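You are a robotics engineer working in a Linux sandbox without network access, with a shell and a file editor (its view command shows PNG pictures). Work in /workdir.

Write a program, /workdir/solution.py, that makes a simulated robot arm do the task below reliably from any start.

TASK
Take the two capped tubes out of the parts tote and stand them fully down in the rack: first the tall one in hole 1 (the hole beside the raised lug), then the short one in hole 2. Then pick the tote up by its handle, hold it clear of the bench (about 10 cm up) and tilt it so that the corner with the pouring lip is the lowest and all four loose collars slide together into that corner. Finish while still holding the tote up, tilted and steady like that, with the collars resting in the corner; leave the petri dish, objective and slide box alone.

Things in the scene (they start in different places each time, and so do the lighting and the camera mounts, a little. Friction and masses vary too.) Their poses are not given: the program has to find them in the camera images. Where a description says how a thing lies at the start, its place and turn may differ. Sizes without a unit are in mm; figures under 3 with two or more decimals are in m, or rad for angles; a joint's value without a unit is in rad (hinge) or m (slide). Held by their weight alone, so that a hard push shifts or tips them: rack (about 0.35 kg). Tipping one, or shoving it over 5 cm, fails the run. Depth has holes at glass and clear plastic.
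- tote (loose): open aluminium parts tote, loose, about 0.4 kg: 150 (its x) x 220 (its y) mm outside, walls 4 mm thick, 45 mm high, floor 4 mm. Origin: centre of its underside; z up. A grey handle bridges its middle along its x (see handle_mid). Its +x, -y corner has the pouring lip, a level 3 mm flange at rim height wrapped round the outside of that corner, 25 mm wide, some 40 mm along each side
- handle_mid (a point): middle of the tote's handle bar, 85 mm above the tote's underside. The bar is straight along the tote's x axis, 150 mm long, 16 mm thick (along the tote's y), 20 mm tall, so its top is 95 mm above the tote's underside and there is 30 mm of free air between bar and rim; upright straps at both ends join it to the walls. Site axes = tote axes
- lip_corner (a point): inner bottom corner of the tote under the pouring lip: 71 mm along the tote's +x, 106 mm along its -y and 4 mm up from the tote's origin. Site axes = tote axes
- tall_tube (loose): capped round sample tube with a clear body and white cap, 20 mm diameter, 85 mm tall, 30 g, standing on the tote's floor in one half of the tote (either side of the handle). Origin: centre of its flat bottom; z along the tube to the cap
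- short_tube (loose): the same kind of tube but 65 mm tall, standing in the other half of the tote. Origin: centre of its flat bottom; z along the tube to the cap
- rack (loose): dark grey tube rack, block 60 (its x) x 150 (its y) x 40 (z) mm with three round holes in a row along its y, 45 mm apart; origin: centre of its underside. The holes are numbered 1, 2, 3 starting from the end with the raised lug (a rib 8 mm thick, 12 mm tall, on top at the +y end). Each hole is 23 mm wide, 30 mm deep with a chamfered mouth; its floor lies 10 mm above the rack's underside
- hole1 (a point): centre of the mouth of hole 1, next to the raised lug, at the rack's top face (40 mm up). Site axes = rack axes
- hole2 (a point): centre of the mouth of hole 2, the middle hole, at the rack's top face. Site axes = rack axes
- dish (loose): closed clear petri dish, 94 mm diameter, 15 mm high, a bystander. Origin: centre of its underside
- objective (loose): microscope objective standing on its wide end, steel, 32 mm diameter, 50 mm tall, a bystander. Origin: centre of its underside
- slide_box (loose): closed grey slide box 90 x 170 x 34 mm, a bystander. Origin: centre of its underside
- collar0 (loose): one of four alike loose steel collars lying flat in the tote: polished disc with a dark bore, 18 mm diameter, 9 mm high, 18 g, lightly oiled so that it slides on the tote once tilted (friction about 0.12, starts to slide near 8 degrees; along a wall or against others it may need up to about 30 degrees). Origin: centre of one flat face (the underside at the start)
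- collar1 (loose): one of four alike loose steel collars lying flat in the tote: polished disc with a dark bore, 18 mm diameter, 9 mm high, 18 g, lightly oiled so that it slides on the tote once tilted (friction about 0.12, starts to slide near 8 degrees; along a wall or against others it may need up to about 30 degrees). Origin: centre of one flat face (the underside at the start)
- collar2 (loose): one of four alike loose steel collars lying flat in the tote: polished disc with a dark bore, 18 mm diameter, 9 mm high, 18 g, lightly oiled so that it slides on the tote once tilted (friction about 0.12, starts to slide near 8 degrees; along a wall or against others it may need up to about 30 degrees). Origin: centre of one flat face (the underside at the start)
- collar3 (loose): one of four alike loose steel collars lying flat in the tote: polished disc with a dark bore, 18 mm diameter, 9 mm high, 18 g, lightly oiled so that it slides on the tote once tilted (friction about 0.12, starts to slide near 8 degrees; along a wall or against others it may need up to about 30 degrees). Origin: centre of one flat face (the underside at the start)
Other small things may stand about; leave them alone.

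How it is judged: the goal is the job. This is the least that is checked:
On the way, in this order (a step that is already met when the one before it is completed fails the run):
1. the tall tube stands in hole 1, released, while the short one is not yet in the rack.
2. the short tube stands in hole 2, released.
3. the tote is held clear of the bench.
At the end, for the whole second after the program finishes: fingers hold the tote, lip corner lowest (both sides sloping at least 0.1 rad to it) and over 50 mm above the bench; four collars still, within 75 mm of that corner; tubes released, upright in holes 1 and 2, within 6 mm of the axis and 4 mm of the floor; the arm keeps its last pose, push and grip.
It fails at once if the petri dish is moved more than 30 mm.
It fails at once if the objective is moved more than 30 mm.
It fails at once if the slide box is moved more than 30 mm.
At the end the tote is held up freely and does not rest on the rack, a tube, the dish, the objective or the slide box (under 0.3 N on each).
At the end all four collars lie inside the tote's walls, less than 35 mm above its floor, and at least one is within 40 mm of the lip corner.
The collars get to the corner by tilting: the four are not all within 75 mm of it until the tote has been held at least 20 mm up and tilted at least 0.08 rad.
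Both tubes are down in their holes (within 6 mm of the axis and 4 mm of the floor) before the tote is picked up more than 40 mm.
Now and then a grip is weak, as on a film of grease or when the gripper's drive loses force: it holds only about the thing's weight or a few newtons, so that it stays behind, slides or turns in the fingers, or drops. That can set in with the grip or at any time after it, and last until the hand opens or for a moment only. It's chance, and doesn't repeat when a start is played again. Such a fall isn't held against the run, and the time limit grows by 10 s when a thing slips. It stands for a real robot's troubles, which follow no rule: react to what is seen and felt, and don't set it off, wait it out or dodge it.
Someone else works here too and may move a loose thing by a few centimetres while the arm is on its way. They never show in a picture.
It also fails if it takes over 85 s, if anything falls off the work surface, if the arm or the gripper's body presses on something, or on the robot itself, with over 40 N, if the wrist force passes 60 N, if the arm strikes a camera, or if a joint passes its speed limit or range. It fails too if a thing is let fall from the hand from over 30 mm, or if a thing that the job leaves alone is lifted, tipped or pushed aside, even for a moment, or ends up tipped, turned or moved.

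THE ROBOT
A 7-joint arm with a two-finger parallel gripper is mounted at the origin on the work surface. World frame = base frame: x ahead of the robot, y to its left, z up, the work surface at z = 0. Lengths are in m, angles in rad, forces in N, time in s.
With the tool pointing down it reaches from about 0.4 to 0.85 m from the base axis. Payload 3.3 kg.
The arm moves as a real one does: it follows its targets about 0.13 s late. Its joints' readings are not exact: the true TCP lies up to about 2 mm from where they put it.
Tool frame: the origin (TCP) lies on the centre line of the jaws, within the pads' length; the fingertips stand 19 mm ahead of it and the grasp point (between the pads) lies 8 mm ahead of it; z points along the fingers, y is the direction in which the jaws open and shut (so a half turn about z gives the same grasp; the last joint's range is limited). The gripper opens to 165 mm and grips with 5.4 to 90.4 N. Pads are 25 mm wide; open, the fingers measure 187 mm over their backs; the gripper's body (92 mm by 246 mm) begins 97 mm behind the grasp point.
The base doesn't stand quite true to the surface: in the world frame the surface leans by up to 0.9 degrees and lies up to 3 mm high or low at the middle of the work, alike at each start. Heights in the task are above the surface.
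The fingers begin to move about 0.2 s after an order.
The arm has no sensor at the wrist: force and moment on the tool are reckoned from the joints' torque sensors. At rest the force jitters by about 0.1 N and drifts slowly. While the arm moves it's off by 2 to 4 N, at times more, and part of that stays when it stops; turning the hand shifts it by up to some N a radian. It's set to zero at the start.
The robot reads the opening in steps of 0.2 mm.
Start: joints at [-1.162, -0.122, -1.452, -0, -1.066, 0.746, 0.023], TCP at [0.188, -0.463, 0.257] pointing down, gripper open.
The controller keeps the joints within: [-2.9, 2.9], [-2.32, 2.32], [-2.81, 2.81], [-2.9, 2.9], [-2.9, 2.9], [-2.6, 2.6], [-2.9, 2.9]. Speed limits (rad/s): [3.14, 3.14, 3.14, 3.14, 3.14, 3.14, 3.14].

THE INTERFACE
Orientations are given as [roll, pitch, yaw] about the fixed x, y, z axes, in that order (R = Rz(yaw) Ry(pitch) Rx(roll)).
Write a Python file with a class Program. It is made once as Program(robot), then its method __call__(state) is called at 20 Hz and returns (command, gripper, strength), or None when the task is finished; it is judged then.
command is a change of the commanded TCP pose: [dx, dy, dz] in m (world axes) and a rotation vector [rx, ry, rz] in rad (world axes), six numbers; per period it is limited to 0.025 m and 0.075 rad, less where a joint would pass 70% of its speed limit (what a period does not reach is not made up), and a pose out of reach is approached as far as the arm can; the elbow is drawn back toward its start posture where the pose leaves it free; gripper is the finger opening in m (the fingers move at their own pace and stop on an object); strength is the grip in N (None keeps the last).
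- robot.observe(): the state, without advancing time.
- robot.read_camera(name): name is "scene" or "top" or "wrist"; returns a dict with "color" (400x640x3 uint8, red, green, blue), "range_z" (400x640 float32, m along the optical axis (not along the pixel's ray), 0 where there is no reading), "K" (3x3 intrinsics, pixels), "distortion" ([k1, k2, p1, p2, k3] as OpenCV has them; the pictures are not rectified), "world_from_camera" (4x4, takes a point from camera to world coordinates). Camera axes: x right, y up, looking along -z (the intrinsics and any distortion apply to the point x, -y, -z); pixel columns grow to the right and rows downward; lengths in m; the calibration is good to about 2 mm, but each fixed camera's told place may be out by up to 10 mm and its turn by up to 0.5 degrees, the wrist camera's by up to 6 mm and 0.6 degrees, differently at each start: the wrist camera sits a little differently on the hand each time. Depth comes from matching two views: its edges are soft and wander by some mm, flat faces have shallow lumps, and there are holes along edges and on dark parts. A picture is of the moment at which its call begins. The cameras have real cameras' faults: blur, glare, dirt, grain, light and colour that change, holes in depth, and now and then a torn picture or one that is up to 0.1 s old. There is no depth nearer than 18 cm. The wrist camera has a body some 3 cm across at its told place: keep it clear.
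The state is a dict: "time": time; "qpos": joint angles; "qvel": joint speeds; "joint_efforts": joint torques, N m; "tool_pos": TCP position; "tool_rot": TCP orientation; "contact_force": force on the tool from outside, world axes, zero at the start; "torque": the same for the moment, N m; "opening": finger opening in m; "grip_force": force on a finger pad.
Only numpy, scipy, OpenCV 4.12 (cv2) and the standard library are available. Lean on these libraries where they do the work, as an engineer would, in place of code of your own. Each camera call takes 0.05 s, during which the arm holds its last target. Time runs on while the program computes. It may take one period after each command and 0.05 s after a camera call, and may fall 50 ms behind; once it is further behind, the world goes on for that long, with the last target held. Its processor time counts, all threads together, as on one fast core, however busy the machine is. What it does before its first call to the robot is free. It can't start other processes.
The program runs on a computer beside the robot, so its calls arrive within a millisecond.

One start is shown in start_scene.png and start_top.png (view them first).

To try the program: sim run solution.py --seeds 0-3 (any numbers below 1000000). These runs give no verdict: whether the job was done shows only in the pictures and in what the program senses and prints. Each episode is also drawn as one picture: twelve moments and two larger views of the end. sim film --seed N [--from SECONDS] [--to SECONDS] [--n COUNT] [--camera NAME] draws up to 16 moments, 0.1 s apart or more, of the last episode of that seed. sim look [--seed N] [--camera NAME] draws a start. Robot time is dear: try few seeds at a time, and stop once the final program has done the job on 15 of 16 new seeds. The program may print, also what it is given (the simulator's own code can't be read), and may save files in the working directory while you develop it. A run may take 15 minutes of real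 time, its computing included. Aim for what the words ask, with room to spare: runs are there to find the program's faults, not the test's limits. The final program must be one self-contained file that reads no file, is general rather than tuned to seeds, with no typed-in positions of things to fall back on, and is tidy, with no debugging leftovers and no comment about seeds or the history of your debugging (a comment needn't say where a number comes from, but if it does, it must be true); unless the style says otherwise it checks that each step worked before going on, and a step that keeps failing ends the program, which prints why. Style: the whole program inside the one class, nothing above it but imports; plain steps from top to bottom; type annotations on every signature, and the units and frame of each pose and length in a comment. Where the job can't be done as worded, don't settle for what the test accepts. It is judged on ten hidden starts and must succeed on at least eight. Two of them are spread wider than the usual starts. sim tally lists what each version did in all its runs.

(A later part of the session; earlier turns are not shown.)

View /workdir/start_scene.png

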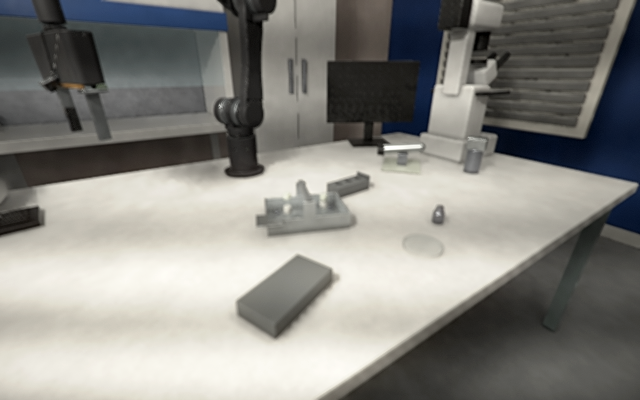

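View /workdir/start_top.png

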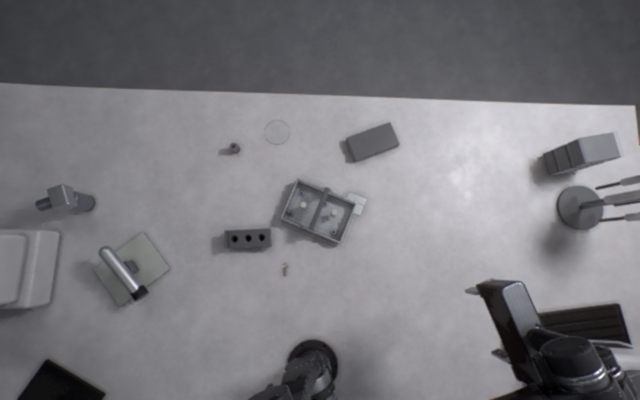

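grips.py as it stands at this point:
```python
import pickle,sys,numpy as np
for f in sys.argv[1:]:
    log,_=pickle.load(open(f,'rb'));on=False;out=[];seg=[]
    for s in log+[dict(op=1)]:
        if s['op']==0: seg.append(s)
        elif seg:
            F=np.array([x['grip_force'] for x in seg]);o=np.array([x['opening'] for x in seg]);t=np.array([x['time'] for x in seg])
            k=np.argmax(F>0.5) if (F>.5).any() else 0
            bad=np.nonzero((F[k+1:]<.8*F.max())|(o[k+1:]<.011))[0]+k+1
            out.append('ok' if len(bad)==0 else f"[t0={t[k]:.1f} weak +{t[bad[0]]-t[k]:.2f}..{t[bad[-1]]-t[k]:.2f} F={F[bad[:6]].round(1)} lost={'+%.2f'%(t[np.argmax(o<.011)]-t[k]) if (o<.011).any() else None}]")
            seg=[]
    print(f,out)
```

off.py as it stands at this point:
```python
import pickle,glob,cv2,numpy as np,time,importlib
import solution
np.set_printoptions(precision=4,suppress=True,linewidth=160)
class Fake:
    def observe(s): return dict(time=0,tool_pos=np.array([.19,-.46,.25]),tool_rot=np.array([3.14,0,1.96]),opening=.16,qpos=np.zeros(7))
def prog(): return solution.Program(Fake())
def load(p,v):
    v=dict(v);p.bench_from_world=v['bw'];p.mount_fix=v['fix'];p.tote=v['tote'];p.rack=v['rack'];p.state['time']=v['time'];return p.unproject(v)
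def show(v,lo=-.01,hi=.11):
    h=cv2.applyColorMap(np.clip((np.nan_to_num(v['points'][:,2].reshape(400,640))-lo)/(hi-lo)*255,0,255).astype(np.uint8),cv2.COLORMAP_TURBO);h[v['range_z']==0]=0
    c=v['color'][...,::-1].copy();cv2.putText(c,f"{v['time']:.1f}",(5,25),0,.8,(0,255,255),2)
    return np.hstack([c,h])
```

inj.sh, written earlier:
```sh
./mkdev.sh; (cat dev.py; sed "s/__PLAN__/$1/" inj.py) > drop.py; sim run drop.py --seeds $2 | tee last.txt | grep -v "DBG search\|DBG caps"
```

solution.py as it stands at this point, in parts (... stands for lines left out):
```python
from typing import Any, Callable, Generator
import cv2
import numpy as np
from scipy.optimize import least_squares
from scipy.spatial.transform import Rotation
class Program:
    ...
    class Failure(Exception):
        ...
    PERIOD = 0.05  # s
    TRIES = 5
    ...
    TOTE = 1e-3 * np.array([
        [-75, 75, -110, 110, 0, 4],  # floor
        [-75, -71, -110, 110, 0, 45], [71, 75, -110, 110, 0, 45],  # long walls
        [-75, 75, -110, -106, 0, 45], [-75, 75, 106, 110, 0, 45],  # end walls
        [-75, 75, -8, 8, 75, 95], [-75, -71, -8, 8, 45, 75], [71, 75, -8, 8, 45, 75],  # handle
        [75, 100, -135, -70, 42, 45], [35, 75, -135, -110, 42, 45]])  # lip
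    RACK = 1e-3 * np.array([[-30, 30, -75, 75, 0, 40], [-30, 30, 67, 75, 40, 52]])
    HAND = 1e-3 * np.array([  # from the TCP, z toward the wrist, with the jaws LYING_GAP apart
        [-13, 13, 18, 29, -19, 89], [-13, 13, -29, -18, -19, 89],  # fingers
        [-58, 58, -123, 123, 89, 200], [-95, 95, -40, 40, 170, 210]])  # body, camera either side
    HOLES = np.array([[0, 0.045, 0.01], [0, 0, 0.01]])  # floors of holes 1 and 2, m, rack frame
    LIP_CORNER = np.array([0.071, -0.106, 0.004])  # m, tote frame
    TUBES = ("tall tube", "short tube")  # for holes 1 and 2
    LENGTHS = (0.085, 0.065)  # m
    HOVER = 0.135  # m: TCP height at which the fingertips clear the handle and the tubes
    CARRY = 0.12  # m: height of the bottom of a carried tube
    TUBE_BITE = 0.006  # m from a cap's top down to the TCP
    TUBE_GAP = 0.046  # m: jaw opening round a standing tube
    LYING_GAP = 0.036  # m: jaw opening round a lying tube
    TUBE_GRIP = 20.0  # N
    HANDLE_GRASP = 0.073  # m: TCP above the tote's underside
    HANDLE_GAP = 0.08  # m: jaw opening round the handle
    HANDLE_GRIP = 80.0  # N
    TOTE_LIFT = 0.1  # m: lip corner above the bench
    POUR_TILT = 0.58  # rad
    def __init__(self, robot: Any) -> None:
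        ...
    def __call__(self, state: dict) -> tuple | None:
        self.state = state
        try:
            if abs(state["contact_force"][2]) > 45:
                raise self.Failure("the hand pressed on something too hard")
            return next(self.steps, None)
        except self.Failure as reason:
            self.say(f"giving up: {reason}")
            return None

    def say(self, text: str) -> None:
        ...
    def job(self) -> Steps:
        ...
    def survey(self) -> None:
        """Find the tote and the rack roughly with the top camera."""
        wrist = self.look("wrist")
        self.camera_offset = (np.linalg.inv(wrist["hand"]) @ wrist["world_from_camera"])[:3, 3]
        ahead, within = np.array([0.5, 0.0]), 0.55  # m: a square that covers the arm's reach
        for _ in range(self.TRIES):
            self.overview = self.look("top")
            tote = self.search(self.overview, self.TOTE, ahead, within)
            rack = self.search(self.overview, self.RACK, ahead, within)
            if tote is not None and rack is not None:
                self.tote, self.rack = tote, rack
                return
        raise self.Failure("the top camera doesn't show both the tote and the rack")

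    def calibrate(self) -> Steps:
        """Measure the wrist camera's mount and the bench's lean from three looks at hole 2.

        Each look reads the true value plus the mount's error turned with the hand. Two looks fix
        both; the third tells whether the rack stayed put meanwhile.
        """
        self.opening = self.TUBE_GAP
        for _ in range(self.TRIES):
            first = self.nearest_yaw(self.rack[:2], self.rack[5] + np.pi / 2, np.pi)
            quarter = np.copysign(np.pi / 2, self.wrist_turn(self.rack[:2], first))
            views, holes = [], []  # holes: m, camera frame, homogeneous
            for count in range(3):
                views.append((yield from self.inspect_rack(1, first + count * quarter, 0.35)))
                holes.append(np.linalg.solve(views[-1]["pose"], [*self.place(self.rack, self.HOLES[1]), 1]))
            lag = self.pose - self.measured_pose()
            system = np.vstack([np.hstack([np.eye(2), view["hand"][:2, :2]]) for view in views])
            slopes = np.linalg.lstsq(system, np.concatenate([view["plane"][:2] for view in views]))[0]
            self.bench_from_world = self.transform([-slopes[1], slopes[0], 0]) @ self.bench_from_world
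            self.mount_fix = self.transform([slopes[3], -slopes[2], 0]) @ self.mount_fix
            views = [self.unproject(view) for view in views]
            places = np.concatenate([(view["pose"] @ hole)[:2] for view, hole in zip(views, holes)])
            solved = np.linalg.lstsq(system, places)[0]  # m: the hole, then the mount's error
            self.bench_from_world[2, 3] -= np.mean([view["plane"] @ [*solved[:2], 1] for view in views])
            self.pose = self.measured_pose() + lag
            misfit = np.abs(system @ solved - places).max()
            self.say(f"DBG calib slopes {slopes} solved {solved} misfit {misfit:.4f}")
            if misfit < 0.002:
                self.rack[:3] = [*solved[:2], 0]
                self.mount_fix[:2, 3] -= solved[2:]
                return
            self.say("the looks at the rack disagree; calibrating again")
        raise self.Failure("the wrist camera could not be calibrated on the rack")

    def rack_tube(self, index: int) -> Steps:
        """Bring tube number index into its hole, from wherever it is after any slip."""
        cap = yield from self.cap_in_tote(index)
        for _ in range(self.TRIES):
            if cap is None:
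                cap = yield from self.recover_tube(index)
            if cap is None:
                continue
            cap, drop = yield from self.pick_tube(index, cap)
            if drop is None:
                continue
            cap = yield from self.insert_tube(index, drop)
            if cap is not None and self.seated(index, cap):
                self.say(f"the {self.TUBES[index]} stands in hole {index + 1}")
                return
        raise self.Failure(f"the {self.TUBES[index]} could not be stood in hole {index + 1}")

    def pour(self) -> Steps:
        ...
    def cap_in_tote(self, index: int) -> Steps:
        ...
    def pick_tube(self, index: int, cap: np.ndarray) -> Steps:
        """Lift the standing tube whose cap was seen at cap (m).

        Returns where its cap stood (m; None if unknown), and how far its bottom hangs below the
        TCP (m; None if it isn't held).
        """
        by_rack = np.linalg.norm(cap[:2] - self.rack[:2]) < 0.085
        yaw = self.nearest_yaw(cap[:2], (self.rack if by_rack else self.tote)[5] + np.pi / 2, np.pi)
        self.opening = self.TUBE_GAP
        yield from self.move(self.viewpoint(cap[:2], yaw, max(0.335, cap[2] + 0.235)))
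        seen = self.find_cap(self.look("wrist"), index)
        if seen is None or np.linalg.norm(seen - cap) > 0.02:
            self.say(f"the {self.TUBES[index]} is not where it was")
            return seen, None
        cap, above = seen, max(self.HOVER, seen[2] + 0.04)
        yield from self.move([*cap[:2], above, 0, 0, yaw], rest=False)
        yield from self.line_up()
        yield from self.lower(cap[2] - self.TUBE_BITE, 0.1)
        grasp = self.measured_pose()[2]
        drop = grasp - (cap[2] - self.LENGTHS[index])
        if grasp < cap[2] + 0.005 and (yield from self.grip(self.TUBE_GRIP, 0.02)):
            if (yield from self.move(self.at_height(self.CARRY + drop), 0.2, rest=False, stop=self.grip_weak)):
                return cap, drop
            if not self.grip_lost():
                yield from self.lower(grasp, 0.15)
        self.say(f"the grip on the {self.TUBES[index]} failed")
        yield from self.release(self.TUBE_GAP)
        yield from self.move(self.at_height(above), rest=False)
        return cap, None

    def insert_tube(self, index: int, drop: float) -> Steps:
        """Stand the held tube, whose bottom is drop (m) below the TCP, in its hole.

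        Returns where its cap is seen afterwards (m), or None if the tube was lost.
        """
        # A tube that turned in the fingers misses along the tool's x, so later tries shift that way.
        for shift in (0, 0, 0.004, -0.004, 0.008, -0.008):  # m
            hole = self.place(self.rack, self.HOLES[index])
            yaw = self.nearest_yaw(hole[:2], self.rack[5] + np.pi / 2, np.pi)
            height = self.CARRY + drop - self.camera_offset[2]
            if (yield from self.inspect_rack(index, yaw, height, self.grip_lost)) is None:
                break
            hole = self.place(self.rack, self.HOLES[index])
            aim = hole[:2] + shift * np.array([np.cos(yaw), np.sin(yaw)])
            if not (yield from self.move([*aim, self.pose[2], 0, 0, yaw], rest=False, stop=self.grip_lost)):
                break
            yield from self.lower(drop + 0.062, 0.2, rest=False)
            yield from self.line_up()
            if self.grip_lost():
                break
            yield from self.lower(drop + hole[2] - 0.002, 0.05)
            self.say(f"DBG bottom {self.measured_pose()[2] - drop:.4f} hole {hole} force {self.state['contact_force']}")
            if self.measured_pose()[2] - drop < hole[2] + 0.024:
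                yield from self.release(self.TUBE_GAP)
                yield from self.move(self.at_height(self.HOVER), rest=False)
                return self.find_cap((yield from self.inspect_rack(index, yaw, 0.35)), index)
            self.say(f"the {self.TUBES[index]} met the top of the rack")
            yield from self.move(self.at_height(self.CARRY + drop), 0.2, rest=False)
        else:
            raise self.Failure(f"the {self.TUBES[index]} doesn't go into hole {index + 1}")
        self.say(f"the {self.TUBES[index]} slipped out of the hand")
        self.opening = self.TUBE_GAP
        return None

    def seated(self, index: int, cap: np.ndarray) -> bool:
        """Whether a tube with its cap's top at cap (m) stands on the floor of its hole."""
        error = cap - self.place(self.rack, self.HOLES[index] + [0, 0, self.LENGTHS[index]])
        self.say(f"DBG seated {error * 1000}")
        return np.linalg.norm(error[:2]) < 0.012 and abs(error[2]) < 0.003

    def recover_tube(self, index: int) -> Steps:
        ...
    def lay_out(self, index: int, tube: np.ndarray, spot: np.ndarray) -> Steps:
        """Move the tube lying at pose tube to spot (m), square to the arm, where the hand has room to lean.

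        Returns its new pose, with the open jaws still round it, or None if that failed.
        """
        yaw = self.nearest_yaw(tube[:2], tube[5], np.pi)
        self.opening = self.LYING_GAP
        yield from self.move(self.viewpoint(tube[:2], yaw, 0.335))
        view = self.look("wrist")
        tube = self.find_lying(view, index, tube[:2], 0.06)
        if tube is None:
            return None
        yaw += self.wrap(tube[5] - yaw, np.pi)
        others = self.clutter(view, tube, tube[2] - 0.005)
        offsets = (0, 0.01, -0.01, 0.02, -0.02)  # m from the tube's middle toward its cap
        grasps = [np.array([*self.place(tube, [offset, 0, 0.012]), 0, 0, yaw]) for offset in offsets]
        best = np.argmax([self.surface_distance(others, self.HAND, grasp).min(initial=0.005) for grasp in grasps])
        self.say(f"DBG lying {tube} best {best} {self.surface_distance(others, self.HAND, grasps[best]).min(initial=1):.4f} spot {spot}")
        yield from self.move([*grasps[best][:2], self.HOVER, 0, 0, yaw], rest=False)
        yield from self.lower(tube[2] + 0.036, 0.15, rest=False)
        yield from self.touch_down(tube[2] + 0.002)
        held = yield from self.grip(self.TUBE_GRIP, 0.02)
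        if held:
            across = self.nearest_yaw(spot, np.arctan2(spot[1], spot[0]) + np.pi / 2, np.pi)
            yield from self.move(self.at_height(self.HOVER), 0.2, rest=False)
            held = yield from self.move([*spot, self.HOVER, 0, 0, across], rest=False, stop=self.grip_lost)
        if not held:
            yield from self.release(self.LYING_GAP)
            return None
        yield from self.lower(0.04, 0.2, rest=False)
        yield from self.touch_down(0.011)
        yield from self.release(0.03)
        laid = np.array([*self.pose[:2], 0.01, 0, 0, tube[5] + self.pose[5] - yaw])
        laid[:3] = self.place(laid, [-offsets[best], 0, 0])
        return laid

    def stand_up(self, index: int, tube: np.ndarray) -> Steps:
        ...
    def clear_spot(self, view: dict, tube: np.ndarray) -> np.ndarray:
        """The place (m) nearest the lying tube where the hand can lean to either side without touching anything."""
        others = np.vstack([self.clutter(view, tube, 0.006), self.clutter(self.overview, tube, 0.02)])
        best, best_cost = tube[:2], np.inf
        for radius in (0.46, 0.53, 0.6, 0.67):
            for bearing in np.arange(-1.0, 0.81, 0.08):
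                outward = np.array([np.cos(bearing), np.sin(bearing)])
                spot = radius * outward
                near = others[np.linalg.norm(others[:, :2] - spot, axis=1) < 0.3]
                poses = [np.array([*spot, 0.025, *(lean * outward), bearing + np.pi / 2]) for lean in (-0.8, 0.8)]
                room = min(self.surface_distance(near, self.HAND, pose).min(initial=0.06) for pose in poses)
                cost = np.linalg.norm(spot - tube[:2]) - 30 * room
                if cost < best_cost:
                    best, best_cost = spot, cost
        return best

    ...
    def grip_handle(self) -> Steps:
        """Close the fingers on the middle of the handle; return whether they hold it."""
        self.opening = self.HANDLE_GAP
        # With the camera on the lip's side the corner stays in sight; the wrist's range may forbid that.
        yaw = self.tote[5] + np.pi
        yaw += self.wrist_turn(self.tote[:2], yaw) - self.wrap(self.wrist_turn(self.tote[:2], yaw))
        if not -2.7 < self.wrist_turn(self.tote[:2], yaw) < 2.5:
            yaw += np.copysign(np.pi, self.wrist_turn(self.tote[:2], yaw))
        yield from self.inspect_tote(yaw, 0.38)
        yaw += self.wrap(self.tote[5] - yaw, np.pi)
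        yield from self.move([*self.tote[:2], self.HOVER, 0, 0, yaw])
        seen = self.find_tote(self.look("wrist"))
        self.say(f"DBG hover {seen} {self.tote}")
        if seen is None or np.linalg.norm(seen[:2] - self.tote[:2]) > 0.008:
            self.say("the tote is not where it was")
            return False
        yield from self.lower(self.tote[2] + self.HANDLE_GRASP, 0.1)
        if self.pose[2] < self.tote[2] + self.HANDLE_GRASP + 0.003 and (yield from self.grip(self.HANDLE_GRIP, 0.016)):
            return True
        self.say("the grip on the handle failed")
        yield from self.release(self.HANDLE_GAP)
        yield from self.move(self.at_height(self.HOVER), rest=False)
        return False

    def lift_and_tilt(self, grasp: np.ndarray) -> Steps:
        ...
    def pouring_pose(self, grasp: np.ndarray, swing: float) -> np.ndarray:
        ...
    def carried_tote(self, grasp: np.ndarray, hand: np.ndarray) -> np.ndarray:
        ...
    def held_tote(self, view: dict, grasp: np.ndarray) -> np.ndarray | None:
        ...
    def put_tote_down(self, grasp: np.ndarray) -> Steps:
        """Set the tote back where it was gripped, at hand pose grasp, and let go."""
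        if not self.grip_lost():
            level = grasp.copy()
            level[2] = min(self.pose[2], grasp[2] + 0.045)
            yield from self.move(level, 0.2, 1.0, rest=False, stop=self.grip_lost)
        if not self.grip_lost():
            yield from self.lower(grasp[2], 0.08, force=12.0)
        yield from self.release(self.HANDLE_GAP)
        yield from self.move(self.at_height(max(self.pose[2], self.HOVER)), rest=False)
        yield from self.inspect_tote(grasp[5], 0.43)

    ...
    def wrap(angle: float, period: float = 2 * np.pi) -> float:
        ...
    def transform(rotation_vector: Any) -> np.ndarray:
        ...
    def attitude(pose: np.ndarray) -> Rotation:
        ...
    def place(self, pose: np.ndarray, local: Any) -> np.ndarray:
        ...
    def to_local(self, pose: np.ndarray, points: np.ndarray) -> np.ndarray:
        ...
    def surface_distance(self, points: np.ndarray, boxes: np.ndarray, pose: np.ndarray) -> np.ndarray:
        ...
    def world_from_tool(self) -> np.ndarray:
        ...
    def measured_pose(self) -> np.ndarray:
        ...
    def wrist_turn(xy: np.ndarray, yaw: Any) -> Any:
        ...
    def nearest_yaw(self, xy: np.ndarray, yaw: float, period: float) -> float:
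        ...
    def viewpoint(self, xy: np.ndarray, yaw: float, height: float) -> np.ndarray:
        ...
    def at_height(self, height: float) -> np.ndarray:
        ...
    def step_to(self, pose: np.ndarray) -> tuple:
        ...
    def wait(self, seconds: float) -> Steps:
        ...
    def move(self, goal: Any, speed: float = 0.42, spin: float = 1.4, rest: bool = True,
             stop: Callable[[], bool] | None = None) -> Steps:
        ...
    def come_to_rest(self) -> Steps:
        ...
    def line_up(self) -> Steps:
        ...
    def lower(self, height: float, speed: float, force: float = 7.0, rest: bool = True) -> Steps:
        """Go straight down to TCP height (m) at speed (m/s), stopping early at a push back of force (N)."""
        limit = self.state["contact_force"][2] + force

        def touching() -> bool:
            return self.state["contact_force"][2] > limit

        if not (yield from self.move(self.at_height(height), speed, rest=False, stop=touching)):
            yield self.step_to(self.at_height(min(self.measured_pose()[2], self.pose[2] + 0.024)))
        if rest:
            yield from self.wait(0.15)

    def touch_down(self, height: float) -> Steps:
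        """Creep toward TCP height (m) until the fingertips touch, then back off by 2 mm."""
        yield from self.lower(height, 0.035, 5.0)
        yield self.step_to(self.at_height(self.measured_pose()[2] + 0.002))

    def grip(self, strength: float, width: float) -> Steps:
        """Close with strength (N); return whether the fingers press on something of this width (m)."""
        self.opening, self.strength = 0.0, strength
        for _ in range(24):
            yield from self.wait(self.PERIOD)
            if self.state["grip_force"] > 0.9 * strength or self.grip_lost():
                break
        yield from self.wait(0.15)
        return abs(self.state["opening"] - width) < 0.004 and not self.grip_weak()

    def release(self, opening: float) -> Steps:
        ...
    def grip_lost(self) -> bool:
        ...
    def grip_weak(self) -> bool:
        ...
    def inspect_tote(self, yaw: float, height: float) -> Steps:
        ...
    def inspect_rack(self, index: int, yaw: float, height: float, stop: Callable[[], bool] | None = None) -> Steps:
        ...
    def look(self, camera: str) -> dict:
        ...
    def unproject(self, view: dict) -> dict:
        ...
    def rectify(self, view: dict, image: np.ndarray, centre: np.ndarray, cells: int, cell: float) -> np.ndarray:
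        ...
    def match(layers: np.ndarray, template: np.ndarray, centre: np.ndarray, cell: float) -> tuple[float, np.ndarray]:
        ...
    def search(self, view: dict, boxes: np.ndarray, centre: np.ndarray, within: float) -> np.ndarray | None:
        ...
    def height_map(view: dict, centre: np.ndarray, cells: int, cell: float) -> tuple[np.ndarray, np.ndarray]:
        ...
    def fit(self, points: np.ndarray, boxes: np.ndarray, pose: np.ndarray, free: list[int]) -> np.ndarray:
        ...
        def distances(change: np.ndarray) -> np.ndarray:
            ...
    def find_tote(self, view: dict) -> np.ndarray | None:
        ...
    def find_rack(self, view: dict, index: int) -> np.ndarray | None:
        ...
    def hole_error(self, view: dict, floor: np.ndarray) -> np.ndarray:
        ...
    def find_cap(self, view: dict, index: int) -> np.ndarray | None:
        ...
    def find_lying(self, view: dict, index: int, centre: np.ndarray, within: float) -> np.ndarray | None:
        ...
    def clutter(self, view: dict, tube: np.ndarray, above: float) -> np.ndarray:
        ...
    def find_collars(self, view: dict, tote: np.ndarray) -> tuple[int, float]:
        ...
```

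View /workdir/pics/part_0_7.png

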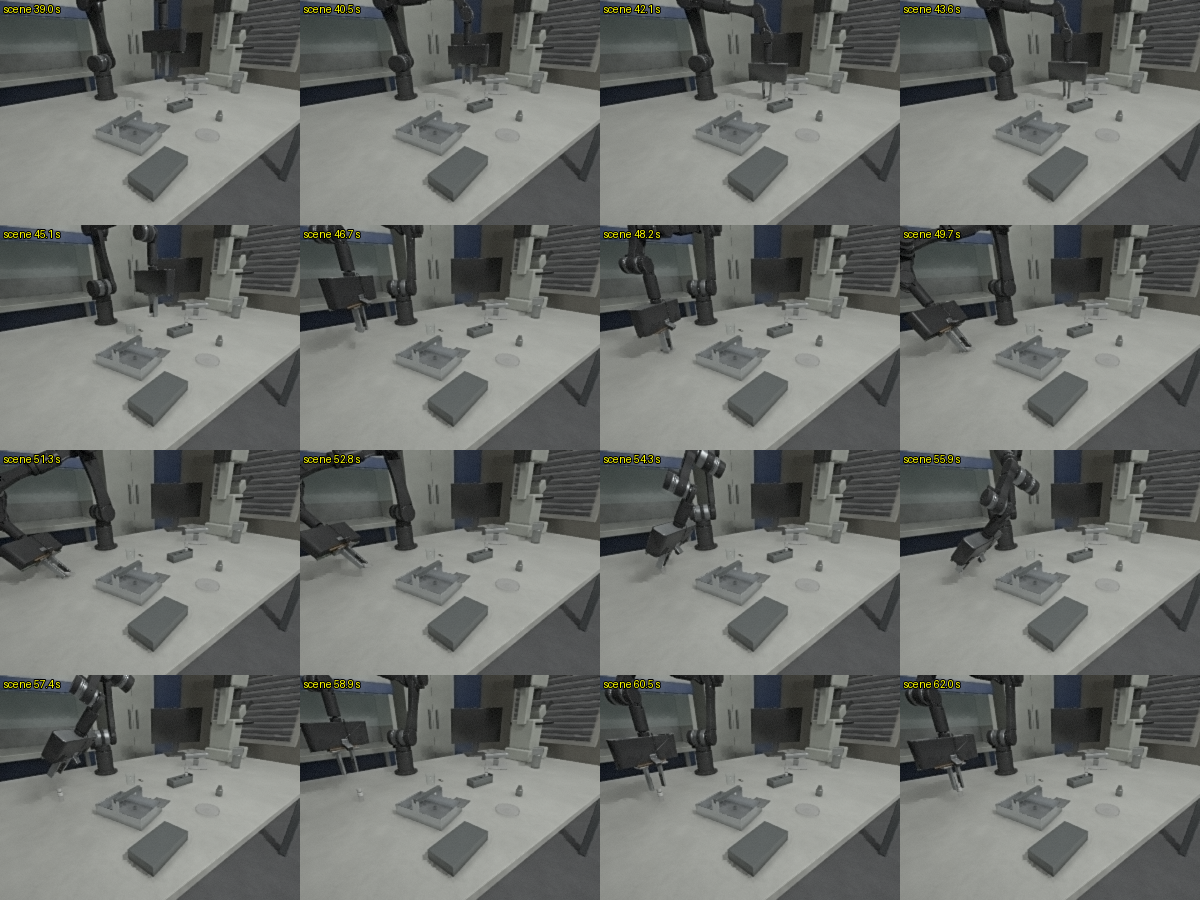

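```bash
cd /workdir; python3 - <<'E'
s=open('solution.py').read()
def R(a,b):
    global s
    assert s.count(a)==1,(a,s.count(a)); s=s.replace(a,b)
R('''            if abs(state["contact_force"][2]) > 45:
                raise self.Failure("the hand pressed on something too hard")
''','')
a=s.index("        for _ in range(self.TRIES):\n            if cap is None:\n                cap = yield from self.recover_tube"); b=s.index('        raise self.Failure(f"the {self.TUBES[index]} could not be stood')
s=s[:a]+'''        for _ in range(self.TRIES + 1):
            if cap is None:
                cap = yield from self.recover_tube(index)
            if cap is None:
                continue
            if self.seated(index, cap):
                self.say(f"the {self.TUBES[index]} stands in hole {index + 1}")
                return
            cap, drop = yield from self.pick_tube(index, cap)
            if drop is not None:
                cap = yield from self.insert_tube(index, drop)
'''+s[b:]
R('''            if not self.grip_lost():
                yield from self.lower(grasp, 0.15)
''','''            yield from self.halt()
            yield from self.lower(grasp, 0.07)
''')
R('''        if not self.grip_lost():
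            yield from self.lower(grasp[2], 0.08, force=12.0)
''','''        yield from self.lower(grasp[2], 0.06, force=12.0)
''')
R('''        """Go straight down to TCP height (m) at speed (m/s), stopping early at a push back of force (N)."""
        limit = self.state["contact_force"][2] + force

        def touching() -> bool:
            return self.state["contact_force"][2] > limit

        if not (yield from self.move(self.at_height(height), speed, rest=False, stop=touching)):
            yield self.step_to(self.at_height(min(self.measured_pose()[2], self.pose[2] + 0.024)))
        if rest:
            yield from self.wait(0.15)
''','''        """Go straight down to TCP height (m) at speed (m/s).

        Stops early at a push back of force (N), or if the jaws have lost what they held.
        """
        limit = self.state["contact_force"][2] + force

        def blocked() -> bool:
            return self.state["contact_force"][2] > limit or self.grip_lost()

        if not (yield from self.move(self.at_height(height), speed, rest=False, stop=blocked)):
            yield from self.halt()
        elif rest:
            yield from self.wait(0.15)

    def halt(self) -> Steps:
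        """Stop a vertical move where the hand is, rather than at the target that it lags behind."""
        yield self.step_to(self.at_height(np.clip(self.measured_pose()[2], self.pose[2] - 0.024, self.pose[2] + 0.024)))
        yield from self.wait(0.15)
''')
R("yield from self.lower(height, 0.035, 5.0)","yield from self.lower(height, 0.025, 5.0)")
R("self.lower(tube[2] + 0.036, 0.15, rest=False)","self.lower(tube[2] + 0.028, 0.1, rest=False)")
R("self.lower(0.04, 0.2, rest=False)","self.lower(0.036, 0.15, rest=False)")
R('''            if self.state["grip_force"] > 0.9 * strength or self.grip_lost():
''','''            if self.grip_lost() or (self.state["opening"] < width + 0.004 and self.state["grip_force"] > 0.9 * strength):
''')
R('''                yield from self.move(self.at_height(self.HOVER), rest=False)
                return self.find_cap''','''                yield from self.move(self.at_height(self.HOVER + 0.02), rest=False)
                return self.find_cap''')
R("min(initial=0.06)","min(initial=0.05)")
R('''        self.say(f"DBG seated {error * 1000}")
''','''        if np.linalg.norm(error[:2]) < 0.03: self.say(f"DBG seated {error * 1000}")
''')
open('solution.py','w').write(s)
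E
bash inj.sh "{2:0.55}" 1 & sleep 3; wait; bash inj.sh "{3:3.5}" 6;  bash inj.sh "{1:0.5,4:0.8}" 8
```

```text
seed 1: ran (85.23 s, 2.08 s of it while the program computed)
  peaks (forces smoothed over 0.04 s; joint_speed as a share of its limit): {'wrist_N': 15.19, 'joint_speed': 0.56}
  printed:
      8.0 s  DBG calib slopes [0.0127 0.0063 0.0025 0.0017] solved [0.3814 0.2824 0.0026 0.0046] misfit 0.0001
     20.5 s  DBG bottom 0.0098 hole [0.3809 0.3274 0.0099] force [-5.6532  8.3046  8.2248]
     22.2 s  DBG no hole 0.29
     22.2 s  DBG seated [-1.0605  1.1747  0.1303]
     22.2 s  the tall tube stands in hole 1
    28.8 INJECT at [ 0.466  -0.2488  0.0838]
     29.7 s  the grip on the short tube failed
     31.2 s  the short tube is not where it was
     32.7 s  DBG lying score 0.96 [ 0.4496 -0.2127  0.      0.      0.      2.0944]
     32.7 s  the short tube lies on its side; standing it up
     35.0 s  DBG lying score 0.97 [ 0.4496 -0.2147  0.      0.      0.      2.0944]
     35.0 s  DBG lying [ 0.4496 -0.2147  0.0157  0.      0.      2.0944] best 4 0.0045 spot [0.5262 0.0634]
     63.6 s  DBG bottom 0.0100 hole [0.3815 0.2823 0.0101] force [-5.0463  8.2526  8.8348]
     65.5 s  DBG no hole 0.21
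     65.5 s  DBG seated [ 1.1441 -0.0336 -0.0125]
     65.5 s  the short tube stands in hole 2
     69.3 s  DBG hover [ 0.411  -0.2738  0.0021  0.      0.      5.2191] [ 0.4122 -0.2735  0.0023  0.      0.      5.2164]
     72.1 s  the tote slipped; putting it down to grip it again
     76.6 s  DBG hover [ 0.4106 -0.2729  0.0022  0.      0.      5.2215] [ 0.412  -0.2725  0.0023  0.      0.      5.2195]
     80.4 s  DBG held 7748 share 0.98 shift 0.0011 [-0.6873 -0.4057 -0.266  -4.1769 -3.9294  0.153 ]
     83.8 s  DBG held 7802 share 0.96 shift 0.0036 [-2.0267  2.149   0.6786 -5.6836 -4.0543 -6.4486]
     83.8 s  DBG collars 4 0.0674 True [-1.0021  0.1226 -1.3827  0.4831 -1.0931  0.907   0.1804]
     83.8 s  the tote is up and tilted: 4 collars seen in the corner, none elsewhere
    data/run_215938726.pk
seed 1 drawn, picture: /workdir/pics/film_20_1.png
1 run
seed 6: ran (60.46 s, 2.11 s of it while the program computed)
  peaks (forces smoothed over 0.04 s; joint_speed as a share of its limit): {'wrist_N': 15.02, 'joint_speed': 0.49}
  printed:
      8.5 s  DBG calib slopes [0.0133 0.006  0.0027 0.0028] solved [ 0.563   0.3164  0.0007 -0.001 ] misfit 0.0001
     21.4 s  DBG bottom 0.0101 hole [0.5769 0.3592 0.0099] force [-7.2613 -6.9956  9.1407]
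     23.2 s  DBG no hole 0.17
     23.2 s  DBG seated [-0.5176  1.4247  0.4425]
     23.2 s  the tall tube stands in hole 1
     35.4 s  DBG bottom 0.0128 hole [0.563  0.3163 0.0103] force [-9.2872 -6.4537 14.8794]
     37.3 s  DBG no hole 0.22
     37.3 s  DBG seated [-0.8988 -0.0346  0.2067]
     37.3 s  the short tube stands in hole 2
     40.4 s  DBG hover [ 0.5851 -0.2105  0.0018  0.      0.      3.0837] [ 0.5857 -0.2101  0.0019  0.      0.      3.0825]
     44.3 s  DBG held 6854 share 0.96 shift 0.0026 [-2.2372 -0.6063  0.3619 -1.573  -2.1008  2.0411]
    45.9 INJECT at [ 0.5823 -0.2111  0.2117]
     46.1 s  the tote slipped; putting it down to grip it again
     51.9 s  DBG hover [ 0.6245 -0.2441  0.002   0.      0.      3.2949] [ 0.6254 -0.243   0.002   0.      0.      3.2868]
     55.8 s  DBG held 6820 share 0.99 shift 0.0013 [-0.7194 -0.6156  0.3273 -1.5281 -0.8125 -1.4974]
     59.0 s  DBG held 6798 share 1.00 shift 0.0023 [-1.9836 -0.7122 -0.1487 -0.4958  0.5364  1.1899]
     59.0 s  DBG collars 0 0.0000 False [-0.1973 -0.2321 -1.7685 -0.262  -0.8053  0.2689 -0.2765]
     59.0 s  the tote is up and tilted: 0 collars seen in the corner, none elsewhere
    data/run_216006482.pk
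seed 6 drawn, picture: /workdir/pics/film_21_6.png
1 run
seed 8: ran (26.82 s, 1.43 s of it while the program computed)
  peaks (forces smoothed over 0.04 s; joint_speed as a share of its limit): {'wrist_N': 5.84, 'joint_speed': 0.51}; upsets: ['rack was moved 16 mm at 2.9 s']
  printed:
      8.3 s  DBG calib slopes [ 0.0133  0.0059  0.0017 -0.0055] solved [0.4039 0.2325 0.0017 0.0018] misfit 0.0002
    14.8 INJECT at [0.5117 0.0529 0.0981]
     15.7 s  the grip on the tall tube failed
     17.2 s  the tall tube is not where it was
     18.7 s  DBG lying score 0.47 [0.5629 0.0771 0.     0.     0.     1.2566]
     20.1 s  DBG lying score 0.53 [ 0.0199 -0.0666  0.      0.      0.      0.5236]
     21.9 s  DBG lying score 0.56 [ 0.5749 -0.012   0.      0.      0.      4.5029]
     23.7 s  DBG lying score 0.51 [ 0.0259 -0.0635  0.      0.      0.      0.5236]
     25.3 s  DBG lying score 0.63 [0.5647 0.0273 0.     0.     0.     5.1313]
     25.3 s  giving up: the tall tube is nowhere to be seen
    data/run_216043070.pk
seed 8 drawn, picture: /workdir/pics/film_22_8.png
1 run
```

```bash
cd /workdir; python3 grips.py data/run_215938726.pk data/run_216006482.pk; python3 - <<'E'
from off import *
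p=prog()
log,views=pickle.load(open('data/run_216043070.pk','rb'))
a=[show(load(p,views[i]),0,.1) for i in (-6,-1)]
log,views=pickle.load(open('data/run_216006482.pk','rb'))
a+=[show(load(p,views[i]),0,.25) for i in (-4,-1)]
cv2.imwrite('m.png',np.vstack(a))
E
```

View /workdir/m.png

View /workdir/pics/film_21_6.png

```text
data/run_215938726.pk ['ok', '[t0=28.2 weak +0.85..1.45 F=[0. 0. 0. 0. 0. 0.] lost=+1.25]', '[t0=38.6 weak +0.05..4.85 F=[ 3.5  3.5  3.6  3.6  8.9 20.4] lost=None]', '[t0=46.9 weak +0.05..0.20 F=[1.6 1.1 0.8 0.6] lost=None]', 'ok', '[t0=71.2 weak +0.20..1.15 F=[46.5 36.3 35.2 35.1 35.1 35.1] lost=+0.90]', 'ok']
data/run_216006482.pk ['ok', '[t0=29.2 weak +1.55..1.60 F=[8.3 2.5] lost=None]', '[t0=42.4 weak +3.77..4.42 F=[0.5 0.  0.  0.  0.  0. ] lost=+4.17]', 'ok']
```

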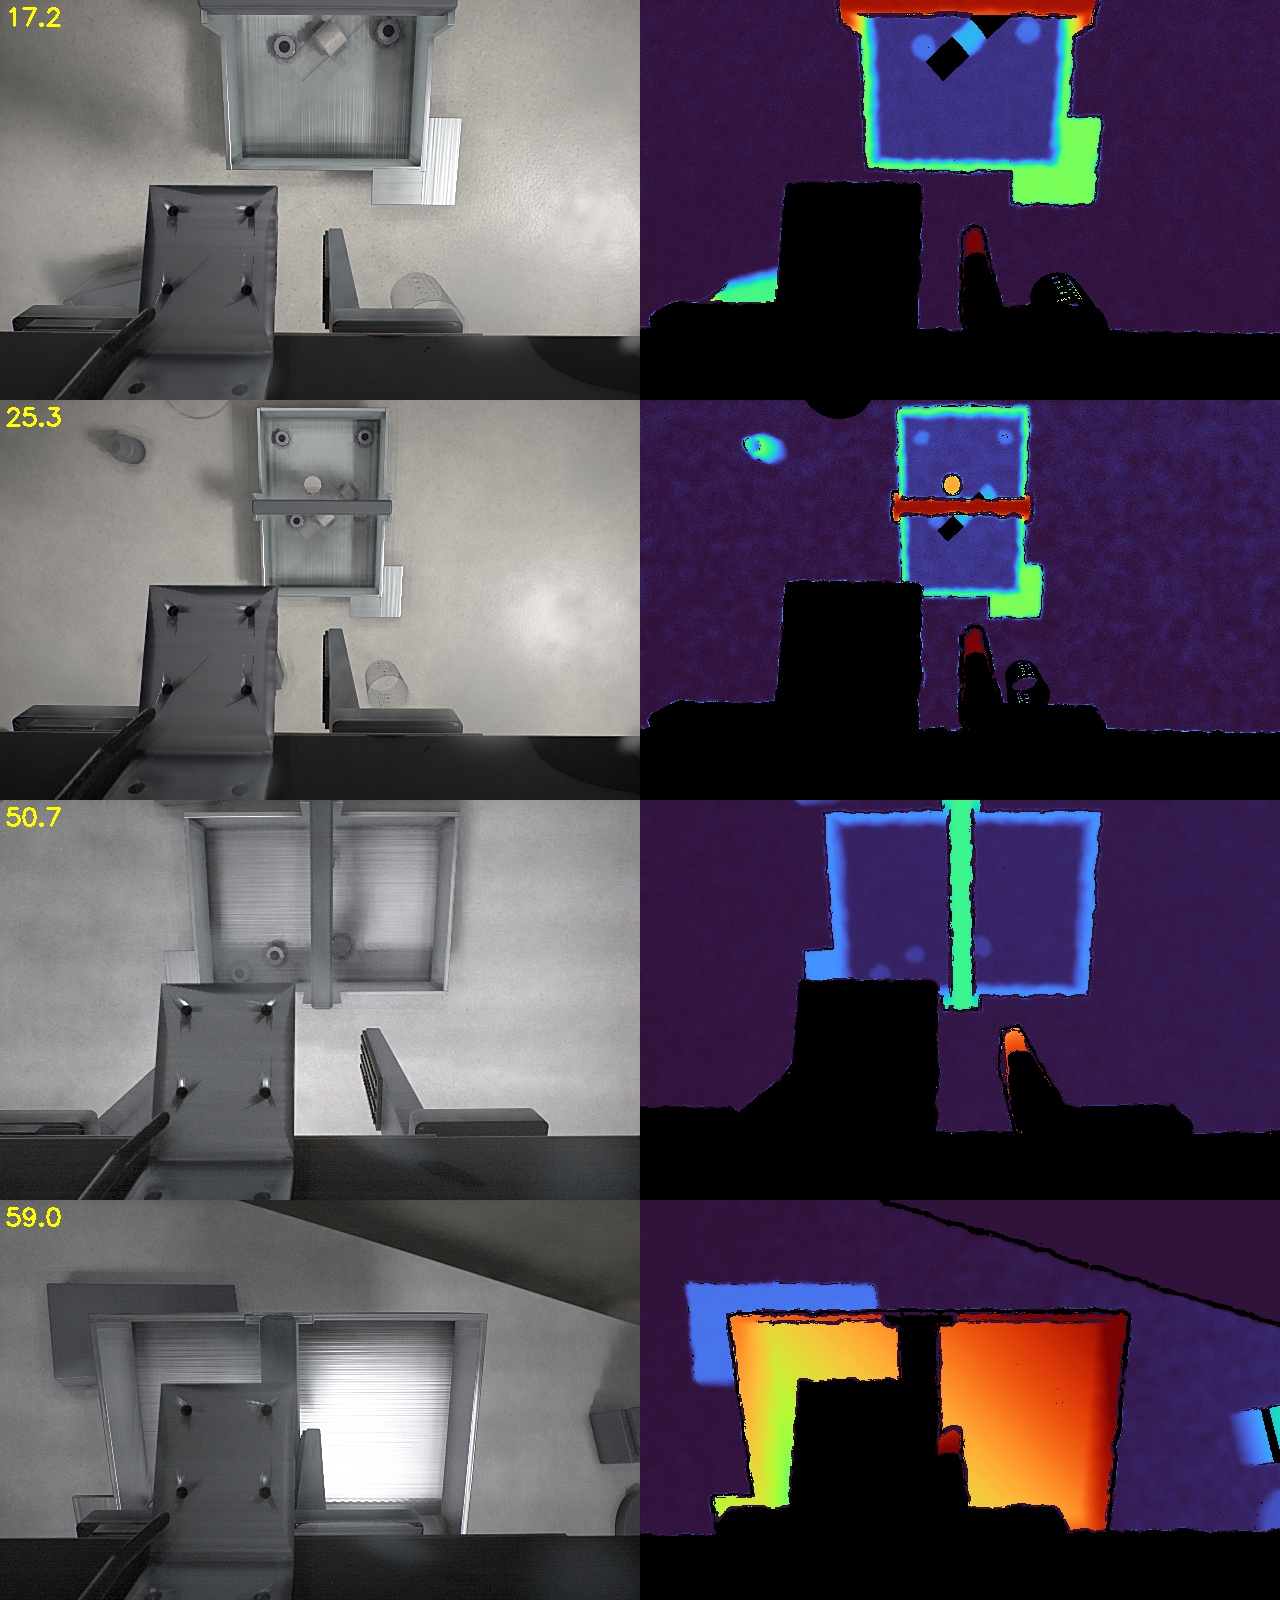

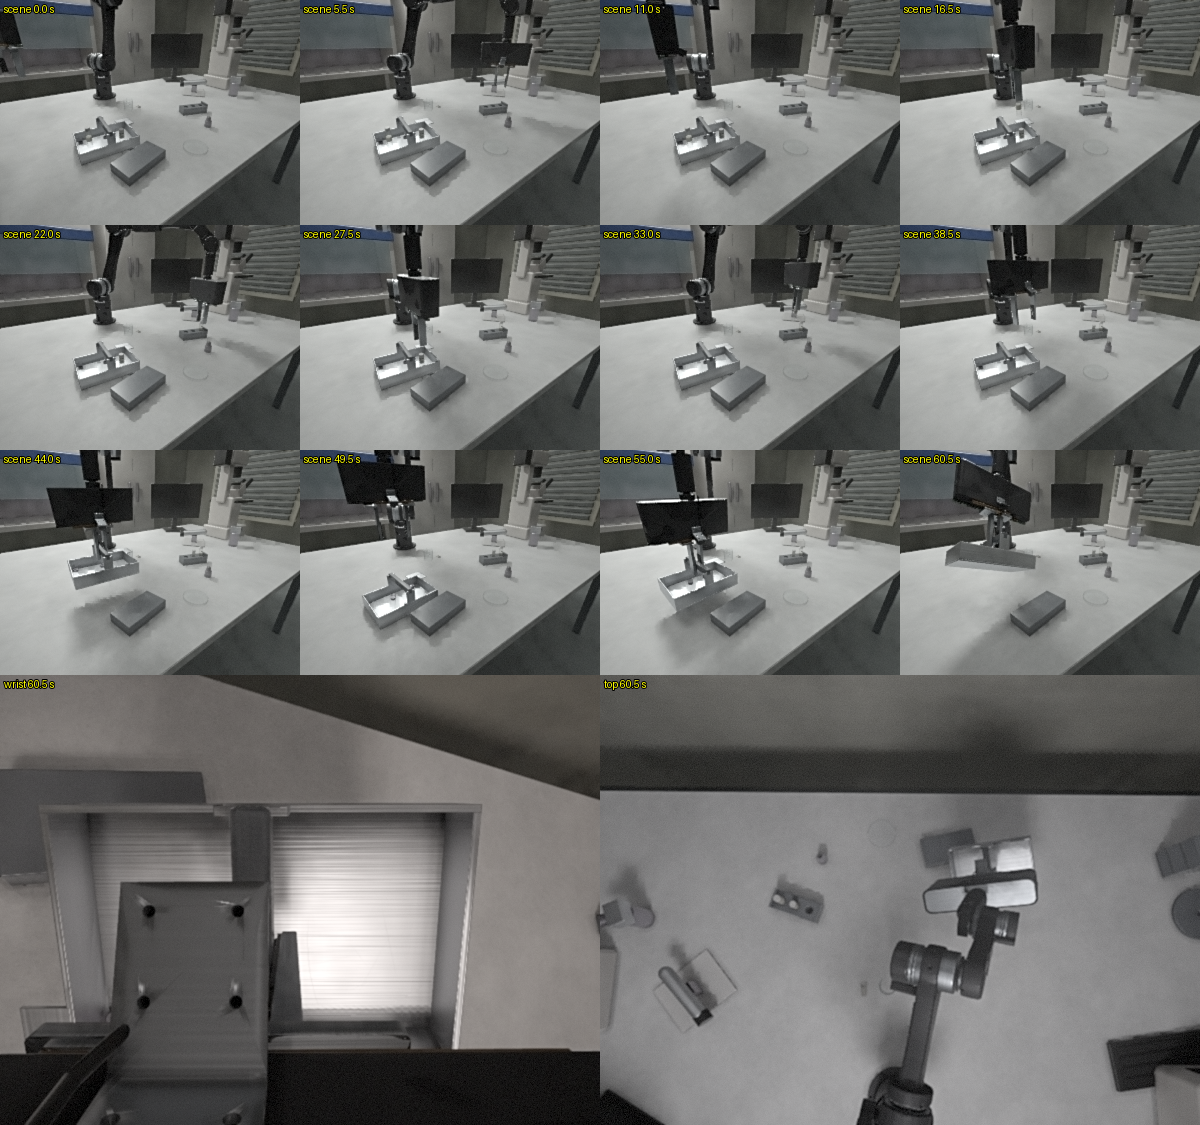

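```bash
cd /workdir; python3 - <<'E'
import re,numpy as np
for l in open('out.txt'):
    m=re.search(r'tote \[(.*?)\] cap \[(.*?)\]',l)
    if m:
        t,c=[np.array(x.split(),float) for x in m.groups()];d=c[:2]-t[:2];a=t[5]
        print(round(c[2],3),np.round([1e3*(d[0]*np.cos(a)+d[1]*np.sin(a)),1e3*(-d[0]*np.sin(a)+d[1]*np.cos(a))]),end=' | ')
E
for s in 20 21 22 23 24 25 26 27 28 29 30 31; do sim look --seed $s --camera top; done | awk '{print $2}' > l.txt; python3 -c "
import cv2,numpy as np
im=[cv2.resize(cv2.imread(f.strip())[100:320,170:500],None,fx=1.5,fy=1.5) for f in open('l.txt')]
im=[cv2.normalize(i,None,0,255,cv2.NORM_MINMAX) for i in im]
cv2.imwrite('m.png',np.vstack([np.hstack(im[i:i+3]) for i in (0,3,6,9)]))"
```

View /workdir/m.png

```text
0.09 [ 3. 61.] | 0.07 [ 17. -53.] | 0.091 [ 2. 55.] | 0.071 [-17. -50.] | 0.091 [  2. -55.] | 0.071 [ 3. 56.] | 0.09 [-18.  48.] | 0.07 [ 14. -44.] | 0.091 [12. 60.] | 0.071 [-29. -50.] | 0.091 [-27. -57.] | 0.07 [15. 43.] | 0.089 [ -3. -62.] | 0.069 [-10.  25.] | 0.09 [ -6. -49.] | 0.07 [-11.  45.] | 0.07 [-10.  44.] |
```

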